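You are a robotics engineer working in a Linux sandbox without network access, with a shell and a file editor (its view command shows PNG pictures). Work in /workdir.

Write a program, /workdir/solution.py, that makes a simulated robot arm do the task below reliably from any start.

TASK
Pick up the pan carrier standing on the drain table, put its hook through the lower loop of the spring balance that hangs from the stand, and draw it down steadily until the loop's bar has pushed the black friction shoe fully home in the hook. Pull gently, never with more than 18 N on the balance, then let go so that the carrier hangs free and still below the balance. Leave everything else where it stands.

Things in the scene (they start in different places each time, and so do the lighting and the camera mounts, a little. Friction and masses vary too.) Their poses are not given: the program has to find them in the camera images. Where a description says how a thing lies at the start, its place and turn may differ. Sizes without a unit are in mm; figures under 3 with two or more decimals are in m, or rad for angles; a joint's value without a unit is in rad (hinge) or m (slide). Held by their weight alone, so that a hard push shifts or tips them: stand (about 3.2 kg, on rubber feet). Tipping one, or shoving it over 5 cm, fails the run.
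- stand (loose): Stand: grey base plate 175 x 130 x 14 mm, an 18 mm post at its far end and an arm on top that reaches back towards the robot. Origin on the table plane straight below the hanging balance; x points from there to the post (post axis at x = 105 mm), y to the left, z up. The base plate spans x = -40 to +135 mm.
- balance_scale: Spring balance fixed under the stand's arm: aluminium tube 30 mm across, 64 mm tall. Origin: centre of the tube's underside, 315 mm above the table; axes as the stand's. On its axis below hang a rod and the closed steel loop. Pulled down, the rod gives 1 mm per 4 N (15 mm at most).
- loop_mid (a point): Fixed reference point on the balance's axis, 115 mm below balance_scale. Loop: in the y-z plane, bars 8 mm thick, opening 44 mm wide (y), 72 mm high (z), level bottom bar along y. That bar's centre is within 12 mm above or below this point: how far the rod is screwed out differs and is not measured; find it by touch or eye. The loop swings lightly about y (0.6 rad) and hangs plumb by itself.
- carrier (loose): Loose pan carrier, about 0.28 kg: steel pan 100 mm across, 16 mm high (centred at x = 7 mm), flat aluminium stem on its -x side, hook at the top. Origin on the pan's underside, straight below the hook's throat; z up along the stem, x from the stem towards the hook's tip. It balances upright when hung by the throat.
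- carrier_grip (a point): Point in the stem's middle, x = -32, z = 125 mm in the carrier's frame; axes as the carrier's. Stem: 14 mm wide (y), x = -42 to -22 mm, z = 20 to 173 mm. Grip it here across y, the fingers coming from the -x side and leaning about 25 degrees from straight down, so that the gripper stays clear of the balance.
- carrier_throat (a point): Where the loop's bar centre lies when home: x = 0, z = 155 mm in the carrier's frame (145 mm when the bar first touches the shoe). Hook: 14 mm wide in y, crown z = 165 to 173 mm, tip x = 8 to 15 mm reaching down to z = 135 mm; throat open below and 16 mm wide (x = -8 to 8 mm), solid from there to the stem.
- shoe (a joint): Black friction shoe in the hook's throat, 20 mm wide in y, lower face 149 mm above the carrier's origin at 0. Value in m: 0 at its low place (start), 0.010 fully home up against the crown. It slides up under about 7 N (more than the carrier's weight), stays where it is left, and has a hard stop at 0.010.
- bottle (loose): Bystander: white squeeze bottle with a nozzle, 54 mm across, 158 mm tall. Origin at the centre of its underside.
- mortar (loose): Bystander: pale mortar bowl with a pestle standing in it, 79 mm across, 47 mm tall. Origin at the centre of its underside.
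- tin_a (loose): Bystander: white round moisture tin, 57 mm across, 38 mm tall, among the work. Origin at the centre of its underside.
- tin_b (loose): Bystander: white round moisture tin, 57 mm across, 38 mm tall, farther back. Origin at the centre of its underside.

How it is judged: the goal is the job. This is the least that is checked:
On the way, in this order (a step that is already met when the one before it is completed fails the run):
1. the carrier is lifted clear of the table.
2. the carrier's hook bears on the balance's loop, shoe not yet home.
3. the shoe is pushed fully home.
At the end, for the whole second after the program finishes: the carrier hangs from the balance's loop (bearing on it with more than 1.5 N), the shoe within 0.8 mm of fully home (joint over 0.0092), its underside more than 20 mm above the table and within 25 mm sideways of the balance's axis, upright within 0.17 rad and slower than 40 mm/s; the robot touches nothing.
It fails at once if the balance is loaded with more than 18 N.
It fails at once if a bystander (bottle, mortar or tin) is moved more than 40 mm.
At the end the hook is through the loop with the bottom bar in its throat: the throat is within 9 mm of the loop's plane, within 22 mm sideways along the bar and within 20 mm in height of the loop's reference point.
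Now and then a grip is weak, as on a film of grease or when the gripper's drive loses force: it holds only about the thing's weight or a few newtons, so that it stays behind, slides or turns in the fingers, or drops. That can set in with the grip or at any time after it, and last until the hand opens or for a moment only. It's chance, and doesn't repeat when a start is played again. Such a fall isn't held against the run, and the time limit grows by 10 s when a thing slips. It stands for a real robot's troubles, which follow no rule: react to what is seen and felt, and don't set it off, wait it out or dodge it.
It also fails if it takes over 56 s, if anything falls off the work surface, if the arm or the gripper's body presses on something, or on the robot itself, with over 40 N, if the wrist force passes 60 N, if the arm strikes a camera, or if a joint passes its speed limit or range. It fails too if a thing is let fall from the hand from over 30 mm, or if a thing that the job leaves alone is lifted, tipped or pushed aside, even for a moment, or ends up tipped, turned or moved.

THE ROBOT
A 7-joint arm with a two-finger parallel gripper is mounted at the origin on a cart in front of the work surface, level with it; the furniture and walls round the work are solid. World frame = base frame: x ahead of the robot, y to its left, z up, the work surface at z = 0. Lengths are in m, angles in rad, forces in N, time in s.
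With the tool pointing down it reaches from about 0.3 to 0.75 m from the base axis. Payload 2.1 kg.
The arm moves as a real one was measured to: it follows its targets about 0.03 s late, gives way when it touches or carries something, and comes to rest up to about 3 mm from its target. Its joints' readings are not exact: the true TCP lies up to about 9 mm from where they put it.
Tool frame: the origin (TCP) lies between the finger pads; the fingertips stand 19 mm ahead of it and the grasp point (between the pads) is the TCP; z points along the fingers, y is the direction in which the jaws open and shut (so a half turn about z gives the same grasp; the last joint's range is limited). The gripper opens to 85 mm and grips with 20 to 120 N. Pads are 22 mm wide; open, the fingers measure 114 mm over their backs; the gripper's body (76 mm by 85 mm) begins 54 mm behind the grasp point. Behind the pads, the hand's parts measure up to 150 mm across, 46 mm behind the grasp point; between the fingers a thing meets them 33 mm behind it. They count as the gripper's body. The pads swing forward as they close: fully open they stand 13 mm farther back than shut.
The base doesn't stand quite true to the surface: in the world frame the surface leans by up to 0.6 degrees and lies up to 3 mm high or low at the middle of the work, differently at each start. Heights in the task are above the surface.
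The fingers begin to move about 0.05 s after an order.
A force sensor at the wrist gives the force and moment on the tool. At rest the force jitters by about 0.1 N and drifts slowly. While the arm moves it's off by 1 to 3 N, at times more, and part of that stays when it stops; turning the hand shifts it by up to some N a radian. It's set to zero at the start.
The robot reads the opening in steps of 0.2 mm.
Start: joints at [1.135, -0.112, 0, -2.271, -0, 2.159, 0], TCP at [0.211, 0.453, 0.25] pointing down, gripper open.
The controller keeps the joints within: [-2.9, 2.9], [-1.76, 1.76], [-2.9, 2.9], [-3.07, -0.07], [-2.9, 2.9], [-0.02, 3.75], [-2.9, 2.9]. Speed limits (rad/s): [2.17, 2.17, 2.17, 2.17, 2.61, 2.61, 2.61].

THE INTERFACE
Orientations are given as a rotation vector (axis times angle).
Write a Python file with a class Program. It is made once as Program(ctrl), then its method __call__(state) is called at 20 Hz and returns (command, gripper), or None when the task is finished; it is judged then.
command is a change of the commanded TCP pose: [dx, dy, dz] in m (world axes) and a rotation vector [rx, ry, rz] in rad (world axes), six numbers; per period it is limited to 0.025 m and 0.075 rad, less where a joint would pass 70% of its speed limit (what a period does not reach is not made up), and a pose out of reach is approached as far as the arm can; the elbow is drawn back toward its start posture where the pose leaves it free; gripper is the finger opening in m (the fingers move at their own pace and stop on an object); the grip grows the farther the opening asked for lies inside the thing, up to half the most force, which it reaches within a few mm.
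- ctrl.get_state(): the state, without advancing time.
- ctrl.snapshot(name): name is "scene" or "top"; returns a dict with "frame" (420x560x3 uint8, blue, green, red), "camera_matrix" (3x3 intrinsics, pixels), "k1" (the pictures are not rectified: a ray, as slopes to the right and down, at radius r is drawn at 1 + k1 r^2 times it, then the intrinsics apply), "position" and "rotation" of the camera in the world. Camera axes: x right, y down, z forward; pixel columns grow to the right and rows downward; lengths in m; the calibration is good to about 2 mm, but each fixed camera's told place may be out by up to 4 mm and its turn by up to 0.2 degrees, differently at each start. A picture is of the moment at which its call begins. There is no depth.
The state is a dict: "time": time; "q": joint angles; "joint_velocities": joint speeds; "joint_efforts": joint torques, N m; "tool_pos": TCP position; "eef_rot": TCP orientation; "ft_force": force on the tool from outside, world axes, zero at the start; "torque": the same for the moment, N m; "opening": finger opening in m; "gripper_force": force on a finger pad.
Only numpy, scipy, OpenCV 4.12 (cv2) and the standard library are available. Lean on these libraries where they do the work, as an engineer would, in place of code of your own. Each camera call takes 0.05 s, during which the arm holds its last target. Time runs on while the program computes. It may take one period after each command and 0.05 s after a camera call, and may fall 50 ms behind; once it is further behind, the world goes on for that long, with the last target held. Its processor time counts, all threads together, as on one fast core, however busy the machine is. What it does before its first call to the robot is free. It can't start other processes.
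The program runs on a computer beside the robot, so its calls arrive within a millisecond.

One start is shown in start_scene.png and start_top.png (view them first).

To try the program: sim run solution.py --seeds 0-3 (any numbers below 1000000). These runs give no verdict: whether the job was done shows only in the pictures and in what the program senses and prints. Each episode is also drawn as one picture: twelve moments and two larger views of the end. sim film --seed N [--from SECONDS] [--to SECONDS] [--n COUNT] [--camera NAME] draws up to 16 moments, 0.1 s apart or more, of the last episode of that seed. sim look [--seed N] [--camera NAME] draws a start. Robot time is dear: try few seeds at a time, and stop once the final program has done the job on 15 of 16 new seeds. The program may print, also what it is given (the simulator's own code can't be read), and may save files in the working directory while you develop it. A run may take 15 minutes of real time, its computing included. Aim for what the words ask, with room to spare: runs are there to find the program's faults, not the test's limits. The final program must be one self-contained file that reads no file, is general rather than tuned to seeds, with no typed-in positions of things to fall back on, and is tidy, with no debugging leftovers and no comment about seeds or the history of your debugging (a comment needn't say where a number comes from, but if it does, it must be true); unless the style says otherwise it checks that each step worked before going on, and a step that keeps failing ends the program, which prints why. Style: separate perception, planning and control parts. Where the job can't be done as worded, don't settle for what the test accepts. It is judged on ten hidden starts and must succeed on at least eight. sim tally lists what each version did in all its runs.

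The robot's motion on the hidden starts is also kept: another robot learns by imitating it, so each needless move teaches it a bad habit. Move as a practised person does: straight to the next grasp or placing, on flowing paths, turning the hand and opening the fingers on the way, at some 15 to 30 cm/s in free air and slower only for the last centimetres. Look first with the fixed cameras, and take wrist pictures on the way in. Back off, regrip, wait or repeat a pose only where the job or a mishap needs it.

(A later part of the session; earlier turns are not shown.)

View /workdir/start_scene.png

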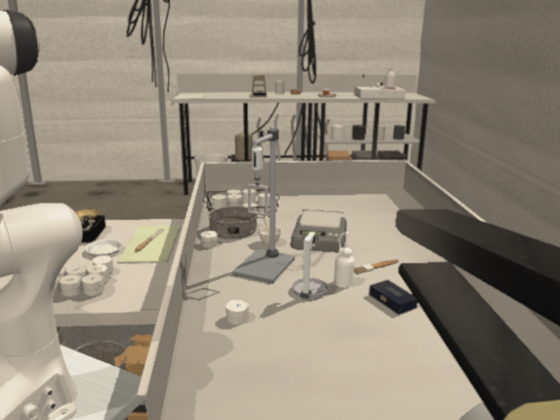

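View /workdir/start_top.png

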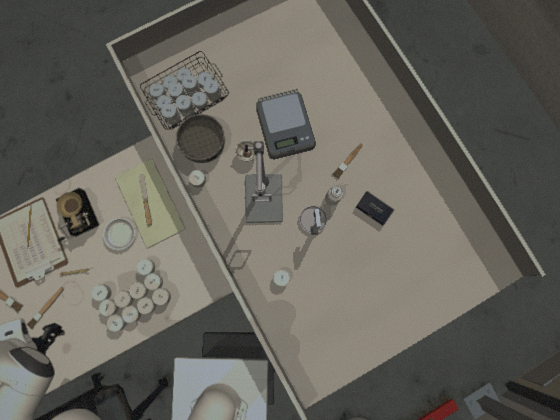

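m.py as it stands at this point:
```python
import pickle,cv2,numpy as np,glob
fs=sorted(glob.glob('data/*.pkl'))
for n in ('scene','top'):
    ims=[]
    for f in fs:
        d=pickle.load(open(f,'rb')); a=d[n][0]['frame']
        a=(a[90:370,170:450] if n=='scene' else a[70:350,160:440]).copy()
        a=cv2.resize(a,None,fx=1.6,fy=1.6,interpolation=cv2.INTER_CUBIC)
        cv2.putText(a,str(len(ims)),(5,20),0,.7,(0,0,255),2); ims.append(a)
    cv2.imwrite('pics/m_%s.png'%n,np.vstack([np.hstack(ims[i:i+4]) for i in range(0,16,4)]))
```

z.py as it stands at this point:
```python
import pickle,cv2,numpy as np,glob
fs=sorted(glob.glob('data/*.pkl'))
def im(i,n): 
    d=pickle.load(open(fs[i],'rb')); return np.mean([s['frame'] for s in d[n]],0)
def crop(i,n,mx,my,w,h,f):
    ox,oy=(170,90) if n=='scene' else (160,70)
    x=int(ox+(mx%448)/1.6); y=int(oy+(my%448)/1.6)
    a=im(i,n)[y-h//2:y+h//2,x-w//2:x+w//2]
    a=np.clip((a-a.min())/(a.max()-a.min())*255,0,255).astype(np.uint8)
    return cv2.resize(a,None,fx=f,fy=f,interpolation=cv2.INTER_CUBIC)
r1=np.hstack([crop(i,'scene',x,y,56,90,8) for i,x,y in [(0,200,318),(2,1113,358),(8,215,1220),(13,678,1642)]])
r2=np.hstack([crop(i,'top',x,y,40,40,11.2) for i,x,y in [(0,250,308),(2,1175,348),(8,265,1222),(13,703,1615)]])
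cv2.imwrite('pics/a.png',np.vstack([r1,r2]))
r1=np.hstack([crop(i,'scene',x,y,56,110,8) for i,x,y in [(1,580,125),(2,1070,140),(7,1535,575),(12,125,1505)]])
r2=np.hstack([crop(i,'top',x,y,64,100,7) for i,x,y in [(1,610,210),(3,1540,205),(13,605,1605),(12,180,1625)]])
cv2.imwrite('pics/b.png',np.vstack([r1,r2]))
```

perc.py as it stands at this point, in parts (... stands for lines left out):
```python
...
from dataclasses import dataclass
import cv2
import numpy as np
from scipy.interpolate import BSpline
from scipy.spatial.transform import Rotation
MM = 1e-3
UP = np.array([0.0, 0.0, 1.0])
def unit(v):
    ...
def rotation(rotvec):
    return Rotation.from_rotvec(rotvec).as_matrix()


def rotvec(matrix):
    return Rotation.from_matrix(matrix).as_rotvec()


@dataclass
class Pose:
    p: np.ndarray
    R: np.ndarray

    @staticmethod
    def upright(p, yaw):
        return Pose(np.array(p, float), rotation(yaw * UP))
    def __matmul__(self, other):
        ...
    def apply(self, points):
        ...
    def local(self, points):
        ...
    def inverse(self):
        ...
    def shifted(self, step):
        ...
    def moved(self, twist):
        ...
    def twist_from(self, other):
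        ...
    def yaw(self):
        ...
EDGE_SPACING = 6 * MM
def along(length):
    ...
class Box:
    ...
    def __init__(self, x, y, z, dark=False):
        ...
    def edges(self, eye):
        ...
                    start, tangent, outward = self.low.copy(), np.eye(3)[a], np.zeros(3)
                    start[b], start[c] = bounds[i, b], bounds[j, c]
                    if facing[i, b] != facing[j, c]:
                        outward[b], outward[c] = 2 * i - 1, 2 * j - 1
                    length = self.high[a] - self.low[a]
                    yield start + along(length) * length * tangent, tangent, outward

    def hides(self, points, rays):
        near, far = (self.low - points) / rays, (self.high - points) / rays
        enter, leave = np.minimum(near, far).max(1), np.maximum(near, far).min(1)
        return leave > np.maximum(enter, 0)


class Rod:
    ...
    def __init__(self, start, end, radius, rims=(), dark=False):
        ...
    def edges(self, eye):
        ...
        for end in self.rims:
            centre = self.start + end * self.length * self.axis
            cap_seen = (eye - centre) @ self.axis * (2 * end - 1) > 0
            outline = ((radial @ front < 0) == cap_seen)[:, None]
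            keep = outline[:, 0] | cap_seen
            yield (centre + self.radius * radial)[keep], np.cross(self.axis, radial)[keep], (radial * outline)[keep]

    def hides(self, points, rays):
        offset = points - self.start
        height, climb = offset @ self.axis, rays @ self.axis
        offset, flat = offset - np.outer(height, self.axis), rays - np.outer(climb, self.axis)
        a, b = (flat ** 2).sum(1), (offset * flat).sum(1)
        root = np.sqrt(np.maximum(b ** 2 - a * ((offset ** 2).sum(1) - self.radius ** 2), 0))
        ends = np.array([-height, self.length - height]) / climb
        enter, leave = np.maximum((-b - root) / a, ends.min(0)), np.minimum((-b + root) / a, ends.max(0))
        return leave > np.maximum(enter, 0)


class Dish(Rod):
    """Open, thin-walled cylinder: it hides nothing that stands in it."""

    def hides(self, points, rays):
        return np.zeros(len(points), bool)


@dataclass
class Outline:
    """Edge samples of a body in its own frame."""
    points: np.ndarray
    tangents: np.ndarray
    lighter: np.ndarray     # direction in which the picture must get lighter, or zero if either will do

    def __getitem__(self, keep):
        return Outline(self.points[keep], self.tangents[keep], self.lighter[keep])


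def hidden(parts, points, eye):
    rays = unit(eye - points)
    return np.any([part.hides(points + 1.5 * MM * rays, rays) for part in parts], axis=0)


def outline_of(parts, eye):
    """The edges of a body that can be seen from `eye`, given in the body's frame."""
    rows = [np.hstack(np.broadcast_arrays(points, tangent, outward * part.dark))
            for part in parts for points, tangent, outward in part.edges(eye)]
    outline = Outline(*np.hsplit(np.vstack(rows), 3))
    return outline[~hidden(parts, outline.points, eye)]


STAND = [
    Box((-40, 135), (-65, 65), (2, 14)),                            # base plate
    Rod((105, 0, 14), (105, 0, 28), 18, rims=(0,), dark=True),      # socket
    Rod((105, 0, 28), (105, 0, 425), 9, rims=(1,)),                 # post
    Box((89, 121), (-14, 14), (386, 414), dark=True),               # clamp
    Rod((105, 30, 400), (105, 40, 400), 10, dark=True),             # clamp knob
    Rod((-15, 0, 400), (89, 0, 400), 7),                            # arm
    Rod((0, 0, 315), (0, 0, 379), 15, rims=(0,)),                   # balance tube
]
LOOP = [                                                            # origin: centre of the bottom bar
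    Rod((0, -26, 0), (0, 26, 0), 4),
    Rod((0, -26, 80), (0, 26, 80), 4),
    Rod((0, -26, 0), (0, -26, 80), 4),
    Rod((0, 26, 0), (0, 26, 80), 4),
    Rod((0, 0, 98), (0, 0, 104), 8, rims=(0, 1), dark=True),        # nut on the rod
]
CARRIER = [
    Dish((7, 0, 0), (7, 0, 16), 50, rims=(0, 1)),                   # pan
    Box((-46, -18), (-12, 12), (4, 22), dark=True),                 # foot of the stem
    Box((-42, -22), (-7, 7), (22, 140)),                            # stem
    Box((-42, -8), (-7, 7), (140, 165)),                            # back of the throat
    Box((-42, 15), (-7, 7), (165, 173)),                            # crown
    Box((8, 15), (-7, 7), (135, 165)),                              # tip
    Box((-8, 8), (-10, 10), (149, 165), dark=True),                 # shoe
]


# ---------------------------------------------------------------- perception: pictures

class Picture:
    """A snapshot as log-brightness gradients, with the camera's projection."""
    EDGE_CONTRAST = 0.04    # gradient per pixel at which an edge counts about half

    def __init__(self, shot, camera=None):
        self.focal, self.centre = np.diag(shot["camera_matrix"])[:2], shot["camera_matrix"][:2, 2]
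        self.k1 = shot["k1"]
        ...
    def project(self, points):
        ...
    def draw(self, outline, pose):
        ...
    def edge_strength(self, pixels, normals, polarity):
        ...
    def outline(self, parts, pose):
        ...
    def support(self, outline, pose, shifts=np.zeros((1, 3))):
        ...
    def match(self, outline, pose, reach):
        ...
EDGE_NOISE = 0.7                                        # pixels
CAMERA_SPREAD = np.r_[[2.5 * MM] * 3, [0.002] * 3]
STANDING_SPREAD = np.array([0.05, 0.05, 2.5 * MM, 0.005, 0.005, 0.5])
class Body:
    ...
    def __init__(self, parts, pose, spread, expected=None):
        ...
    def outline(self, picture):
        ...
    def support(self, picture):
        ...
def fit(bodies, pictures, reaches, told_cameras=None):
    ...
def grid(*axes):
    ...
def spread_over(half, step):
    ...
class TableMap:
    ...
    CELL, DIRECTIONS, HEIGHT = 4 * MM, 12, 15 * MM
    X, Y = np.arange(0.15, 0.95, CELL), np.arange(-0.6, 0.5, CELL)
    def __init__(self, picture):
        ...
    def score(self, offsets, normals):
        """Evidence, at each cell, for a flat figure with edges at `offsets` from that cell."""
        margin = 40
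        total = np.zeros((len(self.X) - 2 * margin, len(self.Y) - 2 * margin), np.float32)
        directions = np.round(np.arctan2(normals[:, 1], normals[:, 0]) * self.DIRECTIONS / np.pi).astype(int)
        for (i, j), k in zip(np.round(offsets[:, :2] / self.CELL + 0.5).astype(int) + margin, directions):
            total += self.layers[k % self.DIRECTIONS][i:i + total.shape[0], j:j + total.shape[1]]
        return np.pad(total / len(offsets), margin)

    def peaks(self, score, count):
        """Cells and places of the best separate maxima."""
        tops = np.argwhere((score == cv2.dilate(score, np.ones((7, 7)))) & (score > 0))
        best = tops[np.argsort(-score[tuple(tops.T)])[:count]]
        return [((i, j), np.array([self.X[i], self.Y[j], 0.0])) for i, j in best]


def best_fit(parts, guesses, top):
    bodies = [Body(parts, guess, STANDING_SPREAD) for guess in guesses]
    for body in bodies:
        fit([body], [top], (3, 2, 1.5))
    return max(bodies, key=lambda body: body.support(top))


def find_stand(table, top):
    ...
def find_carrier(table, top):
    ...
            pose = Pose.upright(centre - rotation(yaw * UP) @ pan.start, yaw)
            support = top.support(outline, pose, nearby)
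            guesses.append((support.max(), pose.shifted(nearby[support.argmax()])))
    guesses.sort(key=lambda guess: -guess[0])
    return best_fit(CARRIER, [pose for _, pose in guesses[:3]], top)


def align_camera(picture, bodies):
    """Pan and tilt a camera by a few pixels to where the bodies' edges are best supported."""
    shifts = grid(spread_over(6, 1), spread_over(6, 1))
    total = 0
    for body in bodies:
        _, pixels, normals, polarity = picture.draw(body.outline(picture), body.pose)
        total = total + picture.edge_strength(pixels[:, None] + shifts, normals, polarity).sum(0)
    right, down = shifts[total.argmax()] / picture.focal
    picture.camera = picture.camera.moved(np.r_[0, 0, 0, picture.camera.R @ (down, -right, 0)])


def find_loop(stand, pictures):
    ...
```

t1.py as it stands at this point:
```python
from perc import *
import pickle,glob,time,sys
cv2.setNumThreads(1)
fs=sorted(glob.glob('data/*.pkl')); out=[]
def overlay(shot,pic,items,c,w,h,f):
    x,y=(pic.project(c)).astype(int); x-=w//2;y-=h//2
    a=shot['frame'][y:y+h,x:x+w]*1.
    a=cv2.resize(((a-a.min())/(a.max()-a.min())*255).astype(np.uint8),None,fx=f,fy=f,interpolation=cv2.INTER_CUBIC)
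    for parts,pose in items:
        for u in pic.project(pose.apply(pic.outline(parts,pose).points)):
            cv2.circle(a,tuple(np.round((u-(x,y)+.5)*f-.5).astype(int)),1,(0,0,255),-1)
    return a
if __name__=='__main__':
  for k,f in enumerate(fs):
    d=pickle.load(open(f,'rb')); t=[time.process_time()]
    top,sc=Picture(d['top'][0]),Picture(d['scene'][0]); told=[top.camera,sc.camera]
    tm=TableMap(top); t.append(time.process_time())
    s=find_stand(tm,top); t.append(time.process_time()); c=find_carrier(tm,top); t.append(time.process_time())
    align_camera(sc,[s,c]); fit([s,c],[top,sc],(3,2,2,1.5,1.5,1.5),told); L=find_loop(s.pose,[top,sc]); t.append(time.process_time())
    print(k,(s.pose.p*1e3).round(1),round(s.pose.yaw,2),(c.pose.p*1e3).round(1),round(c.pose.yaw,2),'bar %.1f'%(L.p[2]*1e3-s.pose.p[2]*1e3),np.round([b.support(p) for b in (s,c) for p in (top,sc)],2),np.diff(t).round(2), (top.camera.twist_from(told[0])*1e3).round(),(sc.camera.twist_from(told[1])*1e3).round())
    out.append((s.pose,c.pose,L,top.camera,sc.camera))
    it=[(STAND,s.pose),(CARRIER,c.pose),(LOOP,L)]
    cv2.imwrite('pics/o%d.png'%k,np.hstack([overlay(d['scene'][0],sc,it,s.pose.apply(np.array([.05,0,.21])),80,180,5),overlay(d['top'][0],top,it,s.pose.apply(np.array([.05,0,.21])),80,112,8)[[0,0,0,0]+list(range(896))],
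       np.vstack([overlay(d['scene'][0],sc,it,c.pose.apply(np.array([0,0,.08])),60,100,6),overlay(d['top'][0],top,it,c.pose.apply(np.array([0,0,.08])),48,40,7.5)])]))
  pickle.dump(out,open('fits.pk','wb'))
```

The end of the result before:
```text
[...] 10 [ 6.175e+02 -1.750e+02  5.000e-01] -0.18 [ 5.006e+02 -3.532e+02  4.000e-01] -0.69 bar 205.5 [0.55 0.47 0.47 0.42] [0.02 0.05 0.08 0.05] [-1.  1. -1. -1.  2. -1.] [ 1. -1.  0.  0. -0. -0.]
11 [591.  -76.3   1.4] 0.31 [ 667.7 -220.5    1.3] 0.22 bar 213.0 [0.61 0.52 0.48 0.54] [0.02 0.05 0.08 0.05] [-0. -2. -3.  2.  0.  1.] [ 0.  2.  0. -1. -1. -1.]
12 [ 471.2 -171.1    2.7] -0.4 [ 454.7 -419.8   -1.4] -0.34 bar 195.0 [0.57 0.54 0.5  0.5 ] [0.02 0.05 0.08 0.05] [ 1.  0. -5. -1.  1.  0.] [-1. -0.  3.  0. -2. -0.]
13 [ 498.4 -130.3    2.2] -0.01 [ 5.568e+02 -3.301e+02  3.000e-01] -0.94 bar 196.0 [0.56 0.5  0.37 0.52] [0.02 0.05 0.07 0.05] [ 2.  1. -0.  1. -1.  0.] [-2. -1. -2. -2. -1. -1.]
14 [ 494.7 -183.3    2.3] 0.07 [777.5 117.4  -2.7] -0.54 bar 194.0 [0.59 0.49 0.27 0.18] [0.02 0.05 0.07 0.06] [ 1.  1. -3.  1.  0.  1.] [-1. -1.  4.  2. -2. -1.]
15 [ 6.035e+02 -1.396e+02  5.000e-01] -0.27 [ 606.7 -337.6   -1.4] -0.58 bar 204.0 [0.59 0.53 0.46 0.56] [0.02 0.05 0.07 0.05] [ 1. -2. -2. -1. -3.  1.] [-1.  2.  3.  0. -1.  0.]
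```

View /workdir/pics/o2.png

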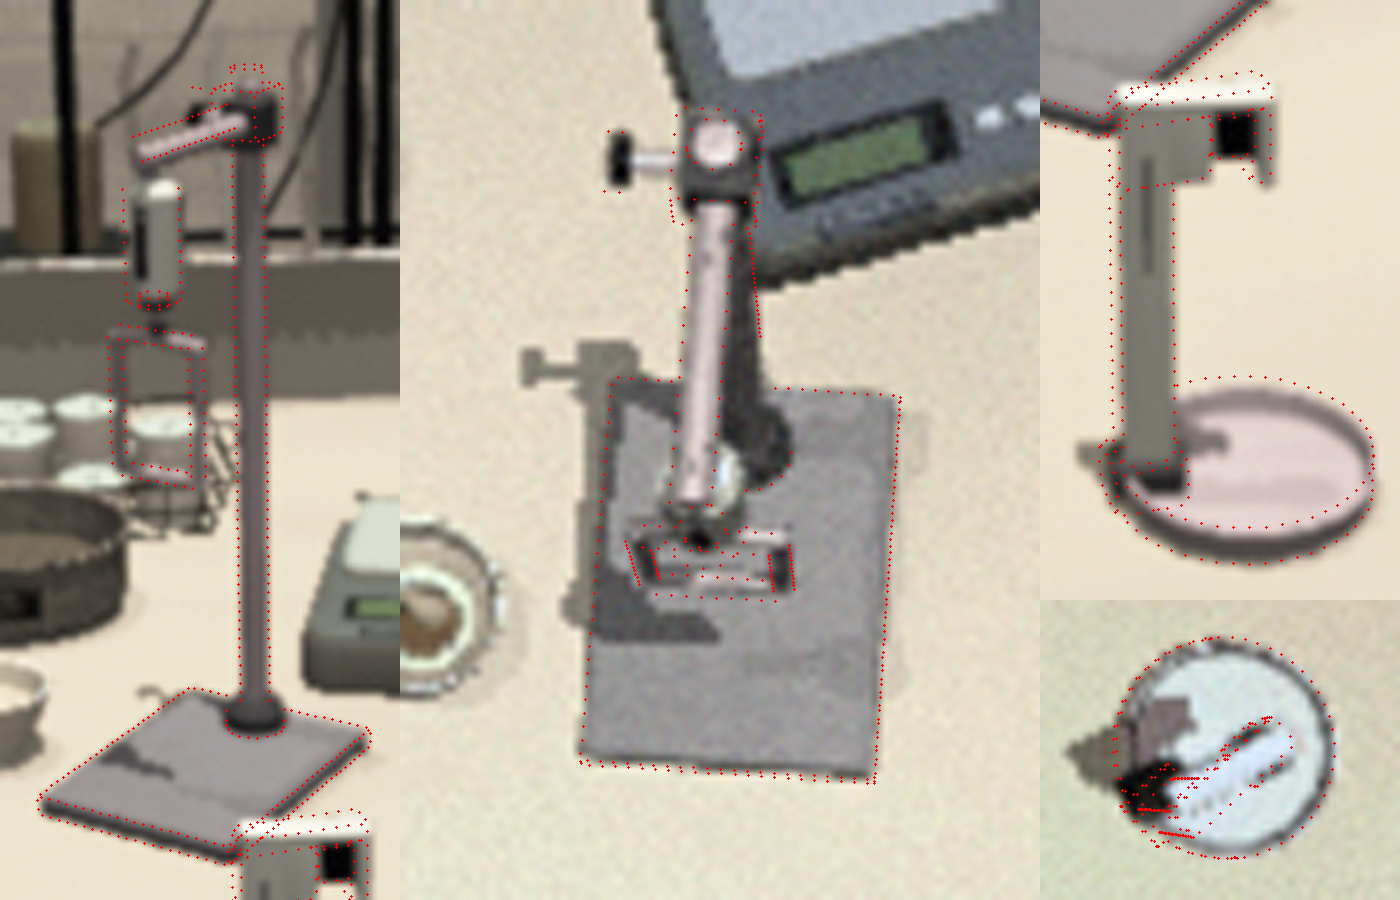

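```bash
cd /workdir; cat > t2.py <<'E'
from perc import *
import pickle,glob
fs=sorted(glob.glob('data/*.pkl')); F=pickle.load(open('fits.pk','rb'))
def rect(which,cam,fn,us,vs,f,skip=()):
    acc=[]
    for k,(fi,ft) in enumerate(zip(fs,F)):
        if k in skip: continue
        d=pickle.load(open(fi,'rb')); pic=Picture(d[cam][0],ft[3 if cam=='top' else 4])
        U,V=np.meshgrid(np.arange(us[0],us[1],1/f),np.arange(vs[1],vs[0],-1/f))
        px=pic.project(ft[which].apply(np.stack(np.broadcast_arrays(*fn(U,V)),-1)*MM)).astype(np.float32)
        acc.append(cv2.remap(d[cam][0]['frame'].astype(np.float32),px,None,cv2.INTER_CUBIC))
    a=np.mean(acc,0); a=((a-a.min())/(a.max()-a.min())*255).astype(np.uint8)
    for u in range(-200,200,10):
        for v in range(-200,500,10):
            if us[0]<=u<us[1] and vs[0]<v<=vs[1]:
                p=(int((u-us[0])*f),int((vs[1]-v)*f)); cv2.circle(a,p,1,(0,0,255),-1)
                if u==us[0]: cv2.putText(a,str(v),p,0,.35,(255,0,0))
                if v==vs[0]+10 and u%20==0: cv2.putText(a,str(u),p,0,.35,(255,0,0))
    return a
def cat(ims):
    h=max(i.shape[0] for i in ims); return np.hstack([np.pad(i,((0,h-i.shape[0]),(0,4),(0,0))) for i in ims])
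import sys
sk=eval(sys.argv[1])
cv2.imwrite('pics/a.png',cat([rect(1,'scene',lambda u,v:(u,-7,v),(-70,70),(-30,190),5,sk),np.vstack([rect(1,'top',lambda u,v:(u,v,z),(-70,70),(-60,60),5,sk) for z in (16,173)])]))
cv2.imwrite('pics/b.png',cat([rect(0,'scene',lambda u,v:(u,0,v),(-40,150),(280,440),4),rect(0,'scene',lambda u,v:(u,0,v),(70,150),(-10,60),4),rect(0,'top',lambda u,v:(v,-u,405),(-60,40),(-40,140),4),rect(2,'scene',lambda u,v:(0,-u,v),(-50,50),(-20,140),4)]))
E
python3 t2.py 1,6,14
```

View /workdir/pics/a.png

View /workdir/pics/b.png

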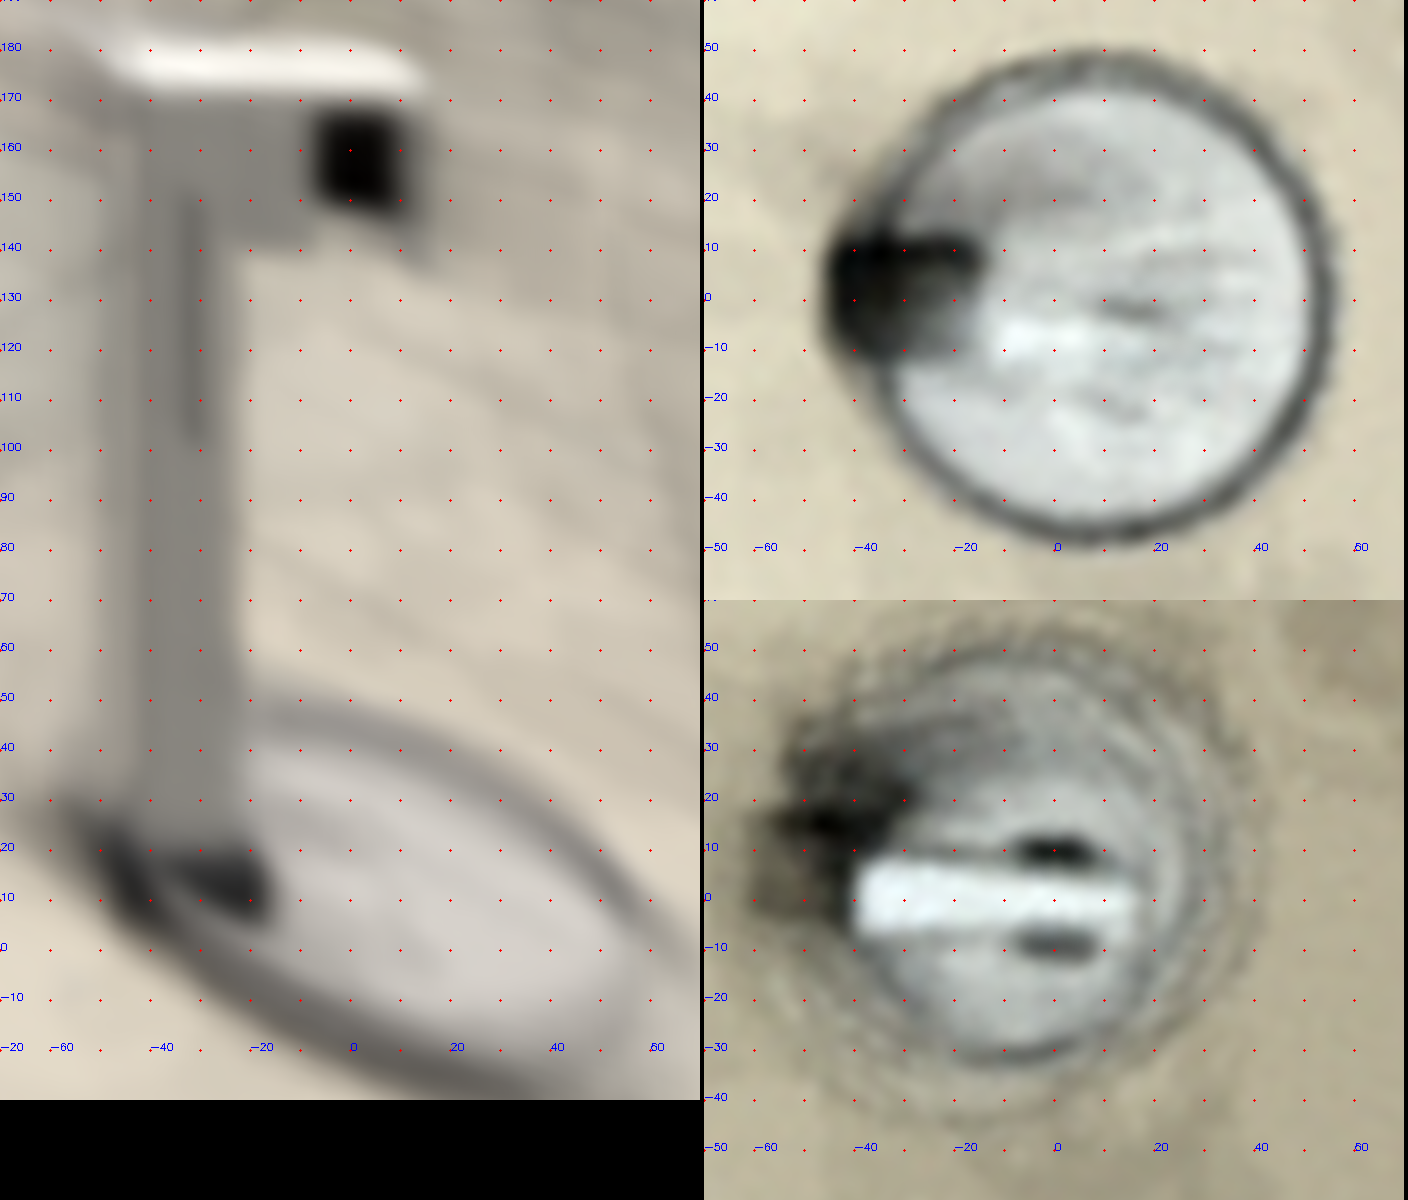

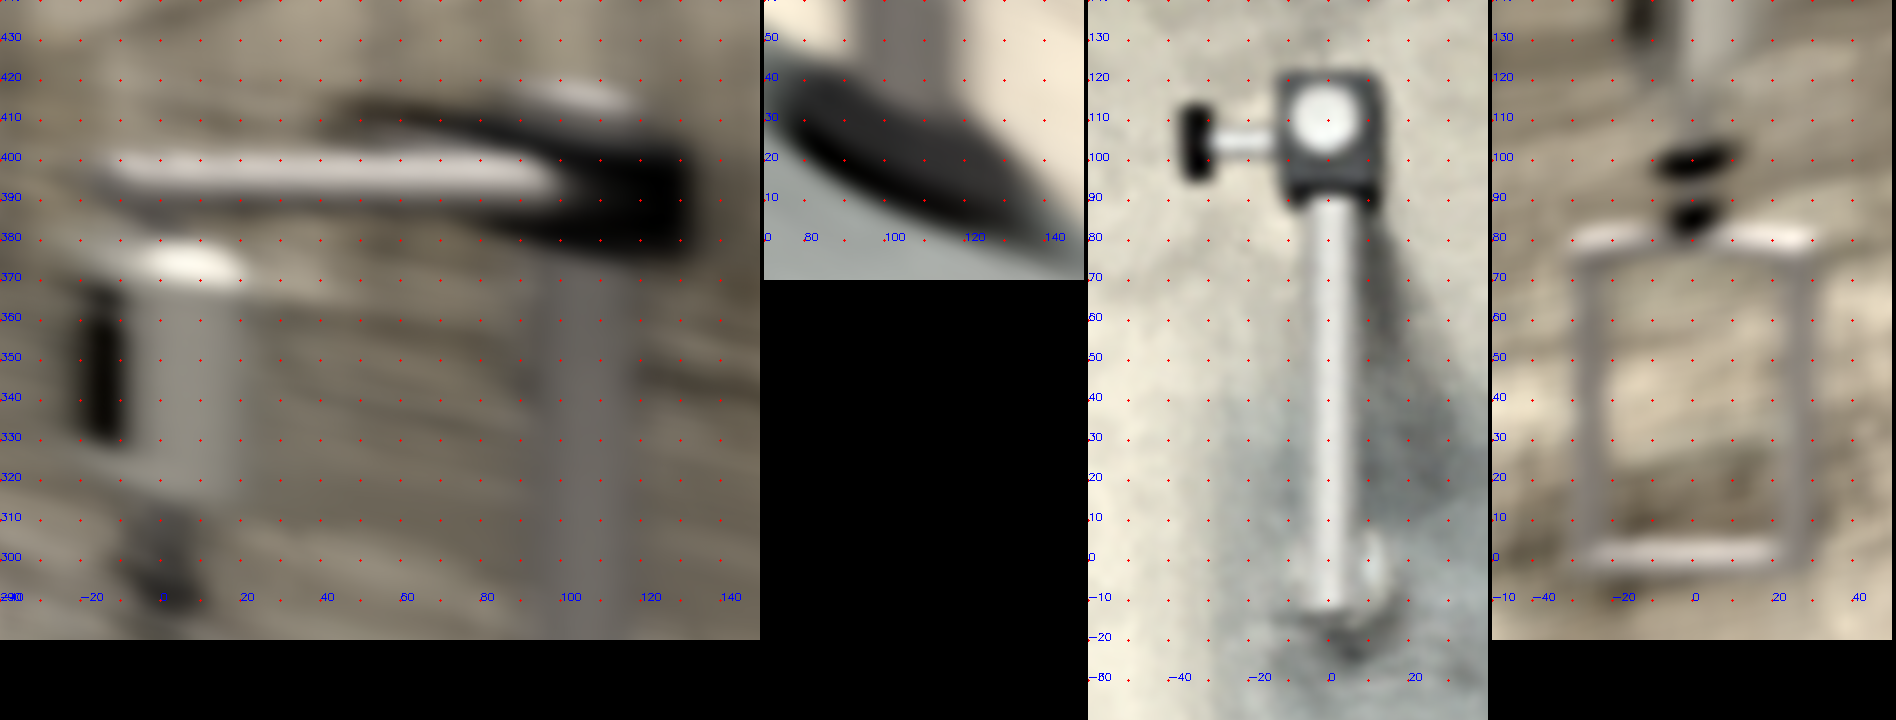

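```bash
cd /workdir; python3 - <<'E'
s=open('perc.py').read()
a=s.index('class Dish'); b=s.index('@dataclass\nclass Outline')
s=s[:a]+'''class Dish(Rod):
    """Open pan: its wall shows darker than both its floor and its surroundings."""

    def __init__(self, centre_x, height, radius, foot_radius, floor_height, floor_radius):
        super().__init__((centre_x, 0, 0), (centre_x, 0, height), radius, dark=True)
        self.foot_radius, self.floor_height, self.floor_radius = np.array([foot_radius, floor_height, floor_radius]) * MM

    def edges(self, eye):
        angle = 2 * np.pi * along(2 * np.pi * self.radius)
        radial = np.cos(angle) * (1, 0, 0) + np.sin(angle) * (0, 1, 0)
        view = eye - self.start
        overhang = radial @ view / view[2]              # how far, per unit of height, the eye sees under the wall
        outside = self.foot_radius + overhang * self.length > self.radius
        floor = self.floor_radius + overhang * (self.length - self.floor_height) < self.radius - 2 * MM
        for keep, radius, height, sign in ((~outside, self.radius, self.length, 1), (outside, self.foot_radius, 0, 1),
                                           (floor, self.floor_radius, self.floor_height, -1),
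                                           (~floor, self.radius - 2 * MM, self.length, -1)):
            ring = radial[keep]
            yield self.start + radius * ring + height * UP, np.cross(UP, ring), sign * ring

    def hides(self, points, rays):
        rim = points + rays * (self.length - points[:, 2:]) / rays[:, 2:] - self.start
        inside = np.linalg.norm((points - self.start)[:, :2], axis=1) < self.radius - 3 * MM
        return inside & (points[:, 2] < self.length) & (np.linalg.norm(rim[:, :2], axis=1) > self.radius)


'''+s[b:]
a=s.index('STAND = ['); b=s.index('# ---------------------------------------------------------------- perception: pictures')
s=s[:a]+'''STAND = [
    Box((-40, 135), (-65, 65), (2, 14)),                            # base plate
    Rod((105, 0, 14), (105, 0, 26), 18, rims=(0,), dark=True),      # socket
    Rod((105, 0, 26), (105, 0, 418), 9, rims=(1,)),                 # post
    Box((90, 120), (-13, 13), (382, 408), dark=True),               # clamp
    Rod((105, 30, 395), (105, 38, 395), 10, rims=(0, 1), dark=True),  # clamp knob
    Rod((-15, 0, 395), (90, 0, 395), 7),                            # arm
    Rod((0, 0, 315), (0, 0, 375), 15),                              # balance tube
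    Box((-16, -15), (-4, 4), (326, 366), dark=True),                # its reading slot
]
LOOP = [                                                            # origin: centre of the bottom bar
    Rod((0, -26, 0), (0, 26, 0), 4),
    Rod((0, -26, 80), (0, 26, 80), 4),
    Rod((0, -26, 0), (0, -26, 80), 4),
    Rod((0, 26, 0), (0, 26, 80), 4),
    Rod((0, 0, 82), (0, 0, 90), 5, rims=(0, 1), dark=True),         # hinge
    Rod((0, 0, 97), (0, 0, 103), 8, rims=(0, 1), dark=True),        # nut on the rod
]
CARRIER = [
    Dish(7, 16, 50, 47, 3, 44),                                     # pan
    Box((-46, -18), (-12, 12), (3, 20), dark=True),                 # foot of the stem
    Box((-42, -22), (-7, 7), (20, 173)),                            # stem
    Box((-22, -8), (-7, 7), (140, 173)),                            # back of the throat
    Box((-8, 8), (-7, 7), (165, 173)),                              # crown
    Box((8, 15), (-7, 7), (135, 173)),                              # tip
    Box((-8, 8), (-10, 10), (149, 167), dark=True),                 # shoe
]


'''+s[b:]
s=s.replace('''    return outline[~hidden(parts, outline.points, eye)]
''','''    aside = 0.5 * MM * unit(np.cross(outline.tangents, eye - outline.points))
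    return outline[~hidden(parts, outline.points, eye)]
''') if 0 else s
# drop seams between flush boxes
s=s.replace('''    rows = [np.hstack(np.broadcast_arrays(points, tangent, outward * part.dark))
            for part in parts for points, tangent, outward in part.edges(eye)]
''','''    rows = []
    for part in parts:
        row = np.vstack([np.hstack(np.broadcast_arrays(points, tangent, outward * part.dark))
                         for points, tangent, outward in part.edges(eye)])
        for other in parts:
            if other is not part and isinstance(other, Box) and not part.dark:
                row = row[~other.touches(row[:, :3])]       # a seam between flush parts doesn't show
        rows.append(row)
''')
s=s.replace('''    def hides(self, points, rays):
        near, far''','''    def touches(self, points):
        return ((points > self.low - 0.1 * MM) & (points < self.high + 0.1 * MM)).all(1)

    def hides(self, points, rays):
        near, far''')
a=s.index('def best_fit'); b=s.index('def align_camera')
s=s[:a]+'''def best_fit(parts, guesses, pictures):
    bodies = [Body(parts, guess, STANDING_SPREAD) for guess in guesses]
    for body in bodies:
        fit([body], pictures, (3, 2, 1.5))
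    return max(bodies, key=lambda body: sum(body.support(picture) for picture in pictures))


def find_stand(table, top):
    """Search for the base plate's rectangle, then let the whole stand decide."""
    plate = outline_of(STAND[:1], np.array([0.0, 0.0, 1.0]))[::2]
    yaws = spread_over(0.8, 0.05)
    turns = [rotation(yaw * UP) for yaw in yaws]
    scores = np.array([table.score(plate.points @ R.T, np.cross(plate.tangents, UP) @ R.T) for R in turns])
    guesses = [Pose.upright(place, yaws[scores[:, i, j].argmax()]) for (i, j), place in table.peaks(scores.max(0), 4)]
    return best_fit(STAND, guesses, [top])


def find_carrier(table, pictures):
    """Search for the pan's circle, then for the stem's bearing round it."""
    pan = CARRIER[0]
    angle = np.linspace(0, 2 * np.pi, 48, endpoint=False)
    radial = np.c_[np.cos(angle), np.sin(angle), 0 * angle]
    ring = table.score(pan.radius * radial, radial) + table.score(pan.floor_radius * radial, radial)
    nearby = grid(spread_over(3 * MM, 3 * MM), spread_over(3 * MM, 3 * MM), [0])
    guesses = []
    for _, centre in table.peaks(ring, 4):
        for sector in spread_over(1.8, 0.6):
            outlines = [picture.outline(CARRIER, Pose.upright(centre, sector))[::2] for picture in pictures]
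            for yaw in sector + spread_over(0.225, 0.15):
                pose = Pose.upright(centre - rotation(yaw * UP) @ pan.start, yaw)
                support = sum(picture.support(outline, pose, nearby) for picture, outline in zip(pictures, outlines))
                guesses.append((support.max(), pose.shifted(nearby[support.argmax()])))
    guesses.sort(key=lambda guess: -guess[0])
    find_carrier.g=[(round(float(g),2),(p.p[:2]*1e3).round().tolist(),round(float(p.yaw),2)) for g,p in guesses if np.linalg.norm(p.p-guesses[0][1].p)>.03 or p is guesses[0][1]][:2], ring
    return best_fit(CARRIER, [pose for _, pose in guesses[:3]], pictures)


'''+s[b:]
s=s.replace("np.round(offsets[:, :2] / self.CELL + 0.5)","np.round(offsets[:, :2] / self.CELL + 0.5)")
open('perc.py','w').write(s)
s=open('t1.py').read()
s=s.replace("c=find_carrier(tm,top)","align_camera(sc,[s]); fit([s],[top,sc],(3,2,1.5),told); c=find_carrier(tm,[top,sc])").replace("align_camera(sc,[s,c]); ","").replace("np.diff(t).round(2), (top","np.diff(t).round(2),find_carrier.g[0]) #(top").replace("cv2.setNum","np.set_printoptions(suppress=True,linewidth=200);cv2.setNum")
open('t1.py','w').write(s)
E
OMP_NUM_THREADS=1 python3 t1.py;python3 t2.py "()"
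```

View /workdir/pics/a.png

View /workdir/pics/o2.png

```text
0 [623.2 -50.5   1.6] 0.23 [ 465.1 -316.4    0. ] -0.49 bar 200.0 [0.59 0.52 0.45 0.51] [0.03 0.06 0.28 0.04] [(0.89, [462.0, -316.0], -0.38), (0.51, [774.0, 127.0], -0.68)]
1 [ 618.3 -104.4   -0.5] -0.19 [ 671.8 -161.8    3.5] 1.3 bar 200.5 [0.48 0.5  0.34 0.18] [0.03 0.06 0.27 0.04] [(0.47, [675.0, -163.0], 1.27), (0.47, [752.0, 112.0], -0.38)]
2 [ 680.4 -146.7    1.7] -0.08 [ 407.4 -368.8   -4.4] -1.12 bar 213.0 [0.6  0.59 0.46 0.62] [0.03 0.06 0.28 0.05] [(1.04, [400.0, -370.0], -0.83), (0.57, [774.0, -132.0], 1.42)]
3 [ 605.8 -178.6    2.3] -0.23 [ 508.2 -394.1   -0.4] -0.86 bar 192.5 [0.56 0.58 0.4  0.53] [0.02 0.05 0.26 0.04] [(0.85, [504.0, -394.0], -0.83), (0.43, [761.0, 112.0], -0.83)]
4 [559.3 -93.8   2.1] -0.26 [ 491.4 -293.4    1. ] -0.12 bar 204.0 [0.56 0.51 0.4  0.4 ] [0.02 0.05 0.27 0.04] [(0.79, [490.0, -291.0], -0.08), (0.45, [751.0, -124.0], -0.38)]
5 [ 600.7 -139.     1.5] 0.24 [ 496.7 -374.2   -0.1] -0.17 bar 203.0 [0.59 0.49 0.47 0.46] [0.02 0.05 0.27 0.04] [(0.83, [495.0, -377.0], -0.23), (0.46, [679.0, -105.0], 0.97)]
6 [ 529.7 -103.1    1.3] -0.06 [ 600.1 -285.2   -0.6] -0.7 bar 210.5 [0.61 0.55 0.49 0.49] [0.02 0.05 0.27 0.04] [(0.84, [595.0, -284.0], -0.53), (0.59, [784.0, 120.0], -0.83)]
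7 [ 635.5 -189.4   -1.2] -0.36 [ 565.6 -338.8    0.6] -0.63 bar 193.5 [0.52 0.51 0.44 0.48] [0.02 0.06 0.26 0.04] [(0.87, [564.0, -339.0], -0.68), (0.51, [774.0, 122.0], -0.23)]
8 [658.8 -37.    0.7] -0.01 [ 449.2 -356.1   -1.3] -0.47 bar 191.5 [0.59 0.55 0.42 0.57] [0.02 0.06 0.27 0.04] [(0.95, [447.0, -355.0], -0.53), (0.51, [752.0, 124.0], -0.08)]
9 [ 658.9 -123.5   -1.9] -0.2 [ 517.2 -223.8   -0.9] -1.08 bar 192.5 [0.56 0.45 0.36 0.42] [0.02 0.06 0.29 0.04] [(0.79, [513.0, -223.0], -0.83), (0.44, [749.0, -128.0], 1.42)]
10 [ 619.9 -175.2   -0.4] -0.16 [ 502.5 -352.8   -0.1] -0.71 bar 207.0 [0.55 0.52 0.42 0.44] [0.03 0.05 0.29 0.04] [(0.8, [505.0, -355.0], -0.68), (0.46, [776.0, -47.0], 1.42)]
11 [590.7 -77.8   2.6] 0.31 [ 669.1 -221.4    0.5] 0.22 bar 213.0 [0.61 0.55 0.51 0.55] [0.02 0.05 0.27 0.04] [(1.02, [668.0, -222.0], 0.22), (0.54, [752.0, 118.0], -0.38)]
12 [ 471.4 -171.8    2.5] -0.39 [ 455.3 -421.1   -2.1] -0.42 bar 194.0 [0.53 0.59 0.51 0.54] [0.02 0.06 0.27 0.04] [(0.99, [454.0, -420.0], -0.38), (0.54, [573.0, -188.0], 1.27)]
13 [ 499.6 -129.5    2.6] -0.02 [ 558.5 -330.3   -0.4] -0.95 bar 196.5 [0.55 0.53 0.42 0.56] [0.02 0.05 0.28 0.04] [(0.87, [557.0, -330.0], -0.98), (0.46, [763.0, 125.0], -0.23)]
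14 [ 497. -183.    1.] 0.07 [795.5 136.2  -1.8] -1.18 bar 194.5 [0.55 0.55 0.27 0.22] [0.02 0.06 0.28 0.04] [(0.44, [782.0, 132.0], -0.08), (0.39, [782.0, -96.0], -0.38)]
15 [ 603.1 -139.4    1.3] -0.27 [ 604.6 -337.6   -1.8] -0.52 bar 203.0 [0.59 0.59 0.49 0.58] [0.02 0.06 0.28 0.04] [(0.93, [603.0, -335.0], -0.53), (0.47, [738.0, 100.0], -0.83)]
```

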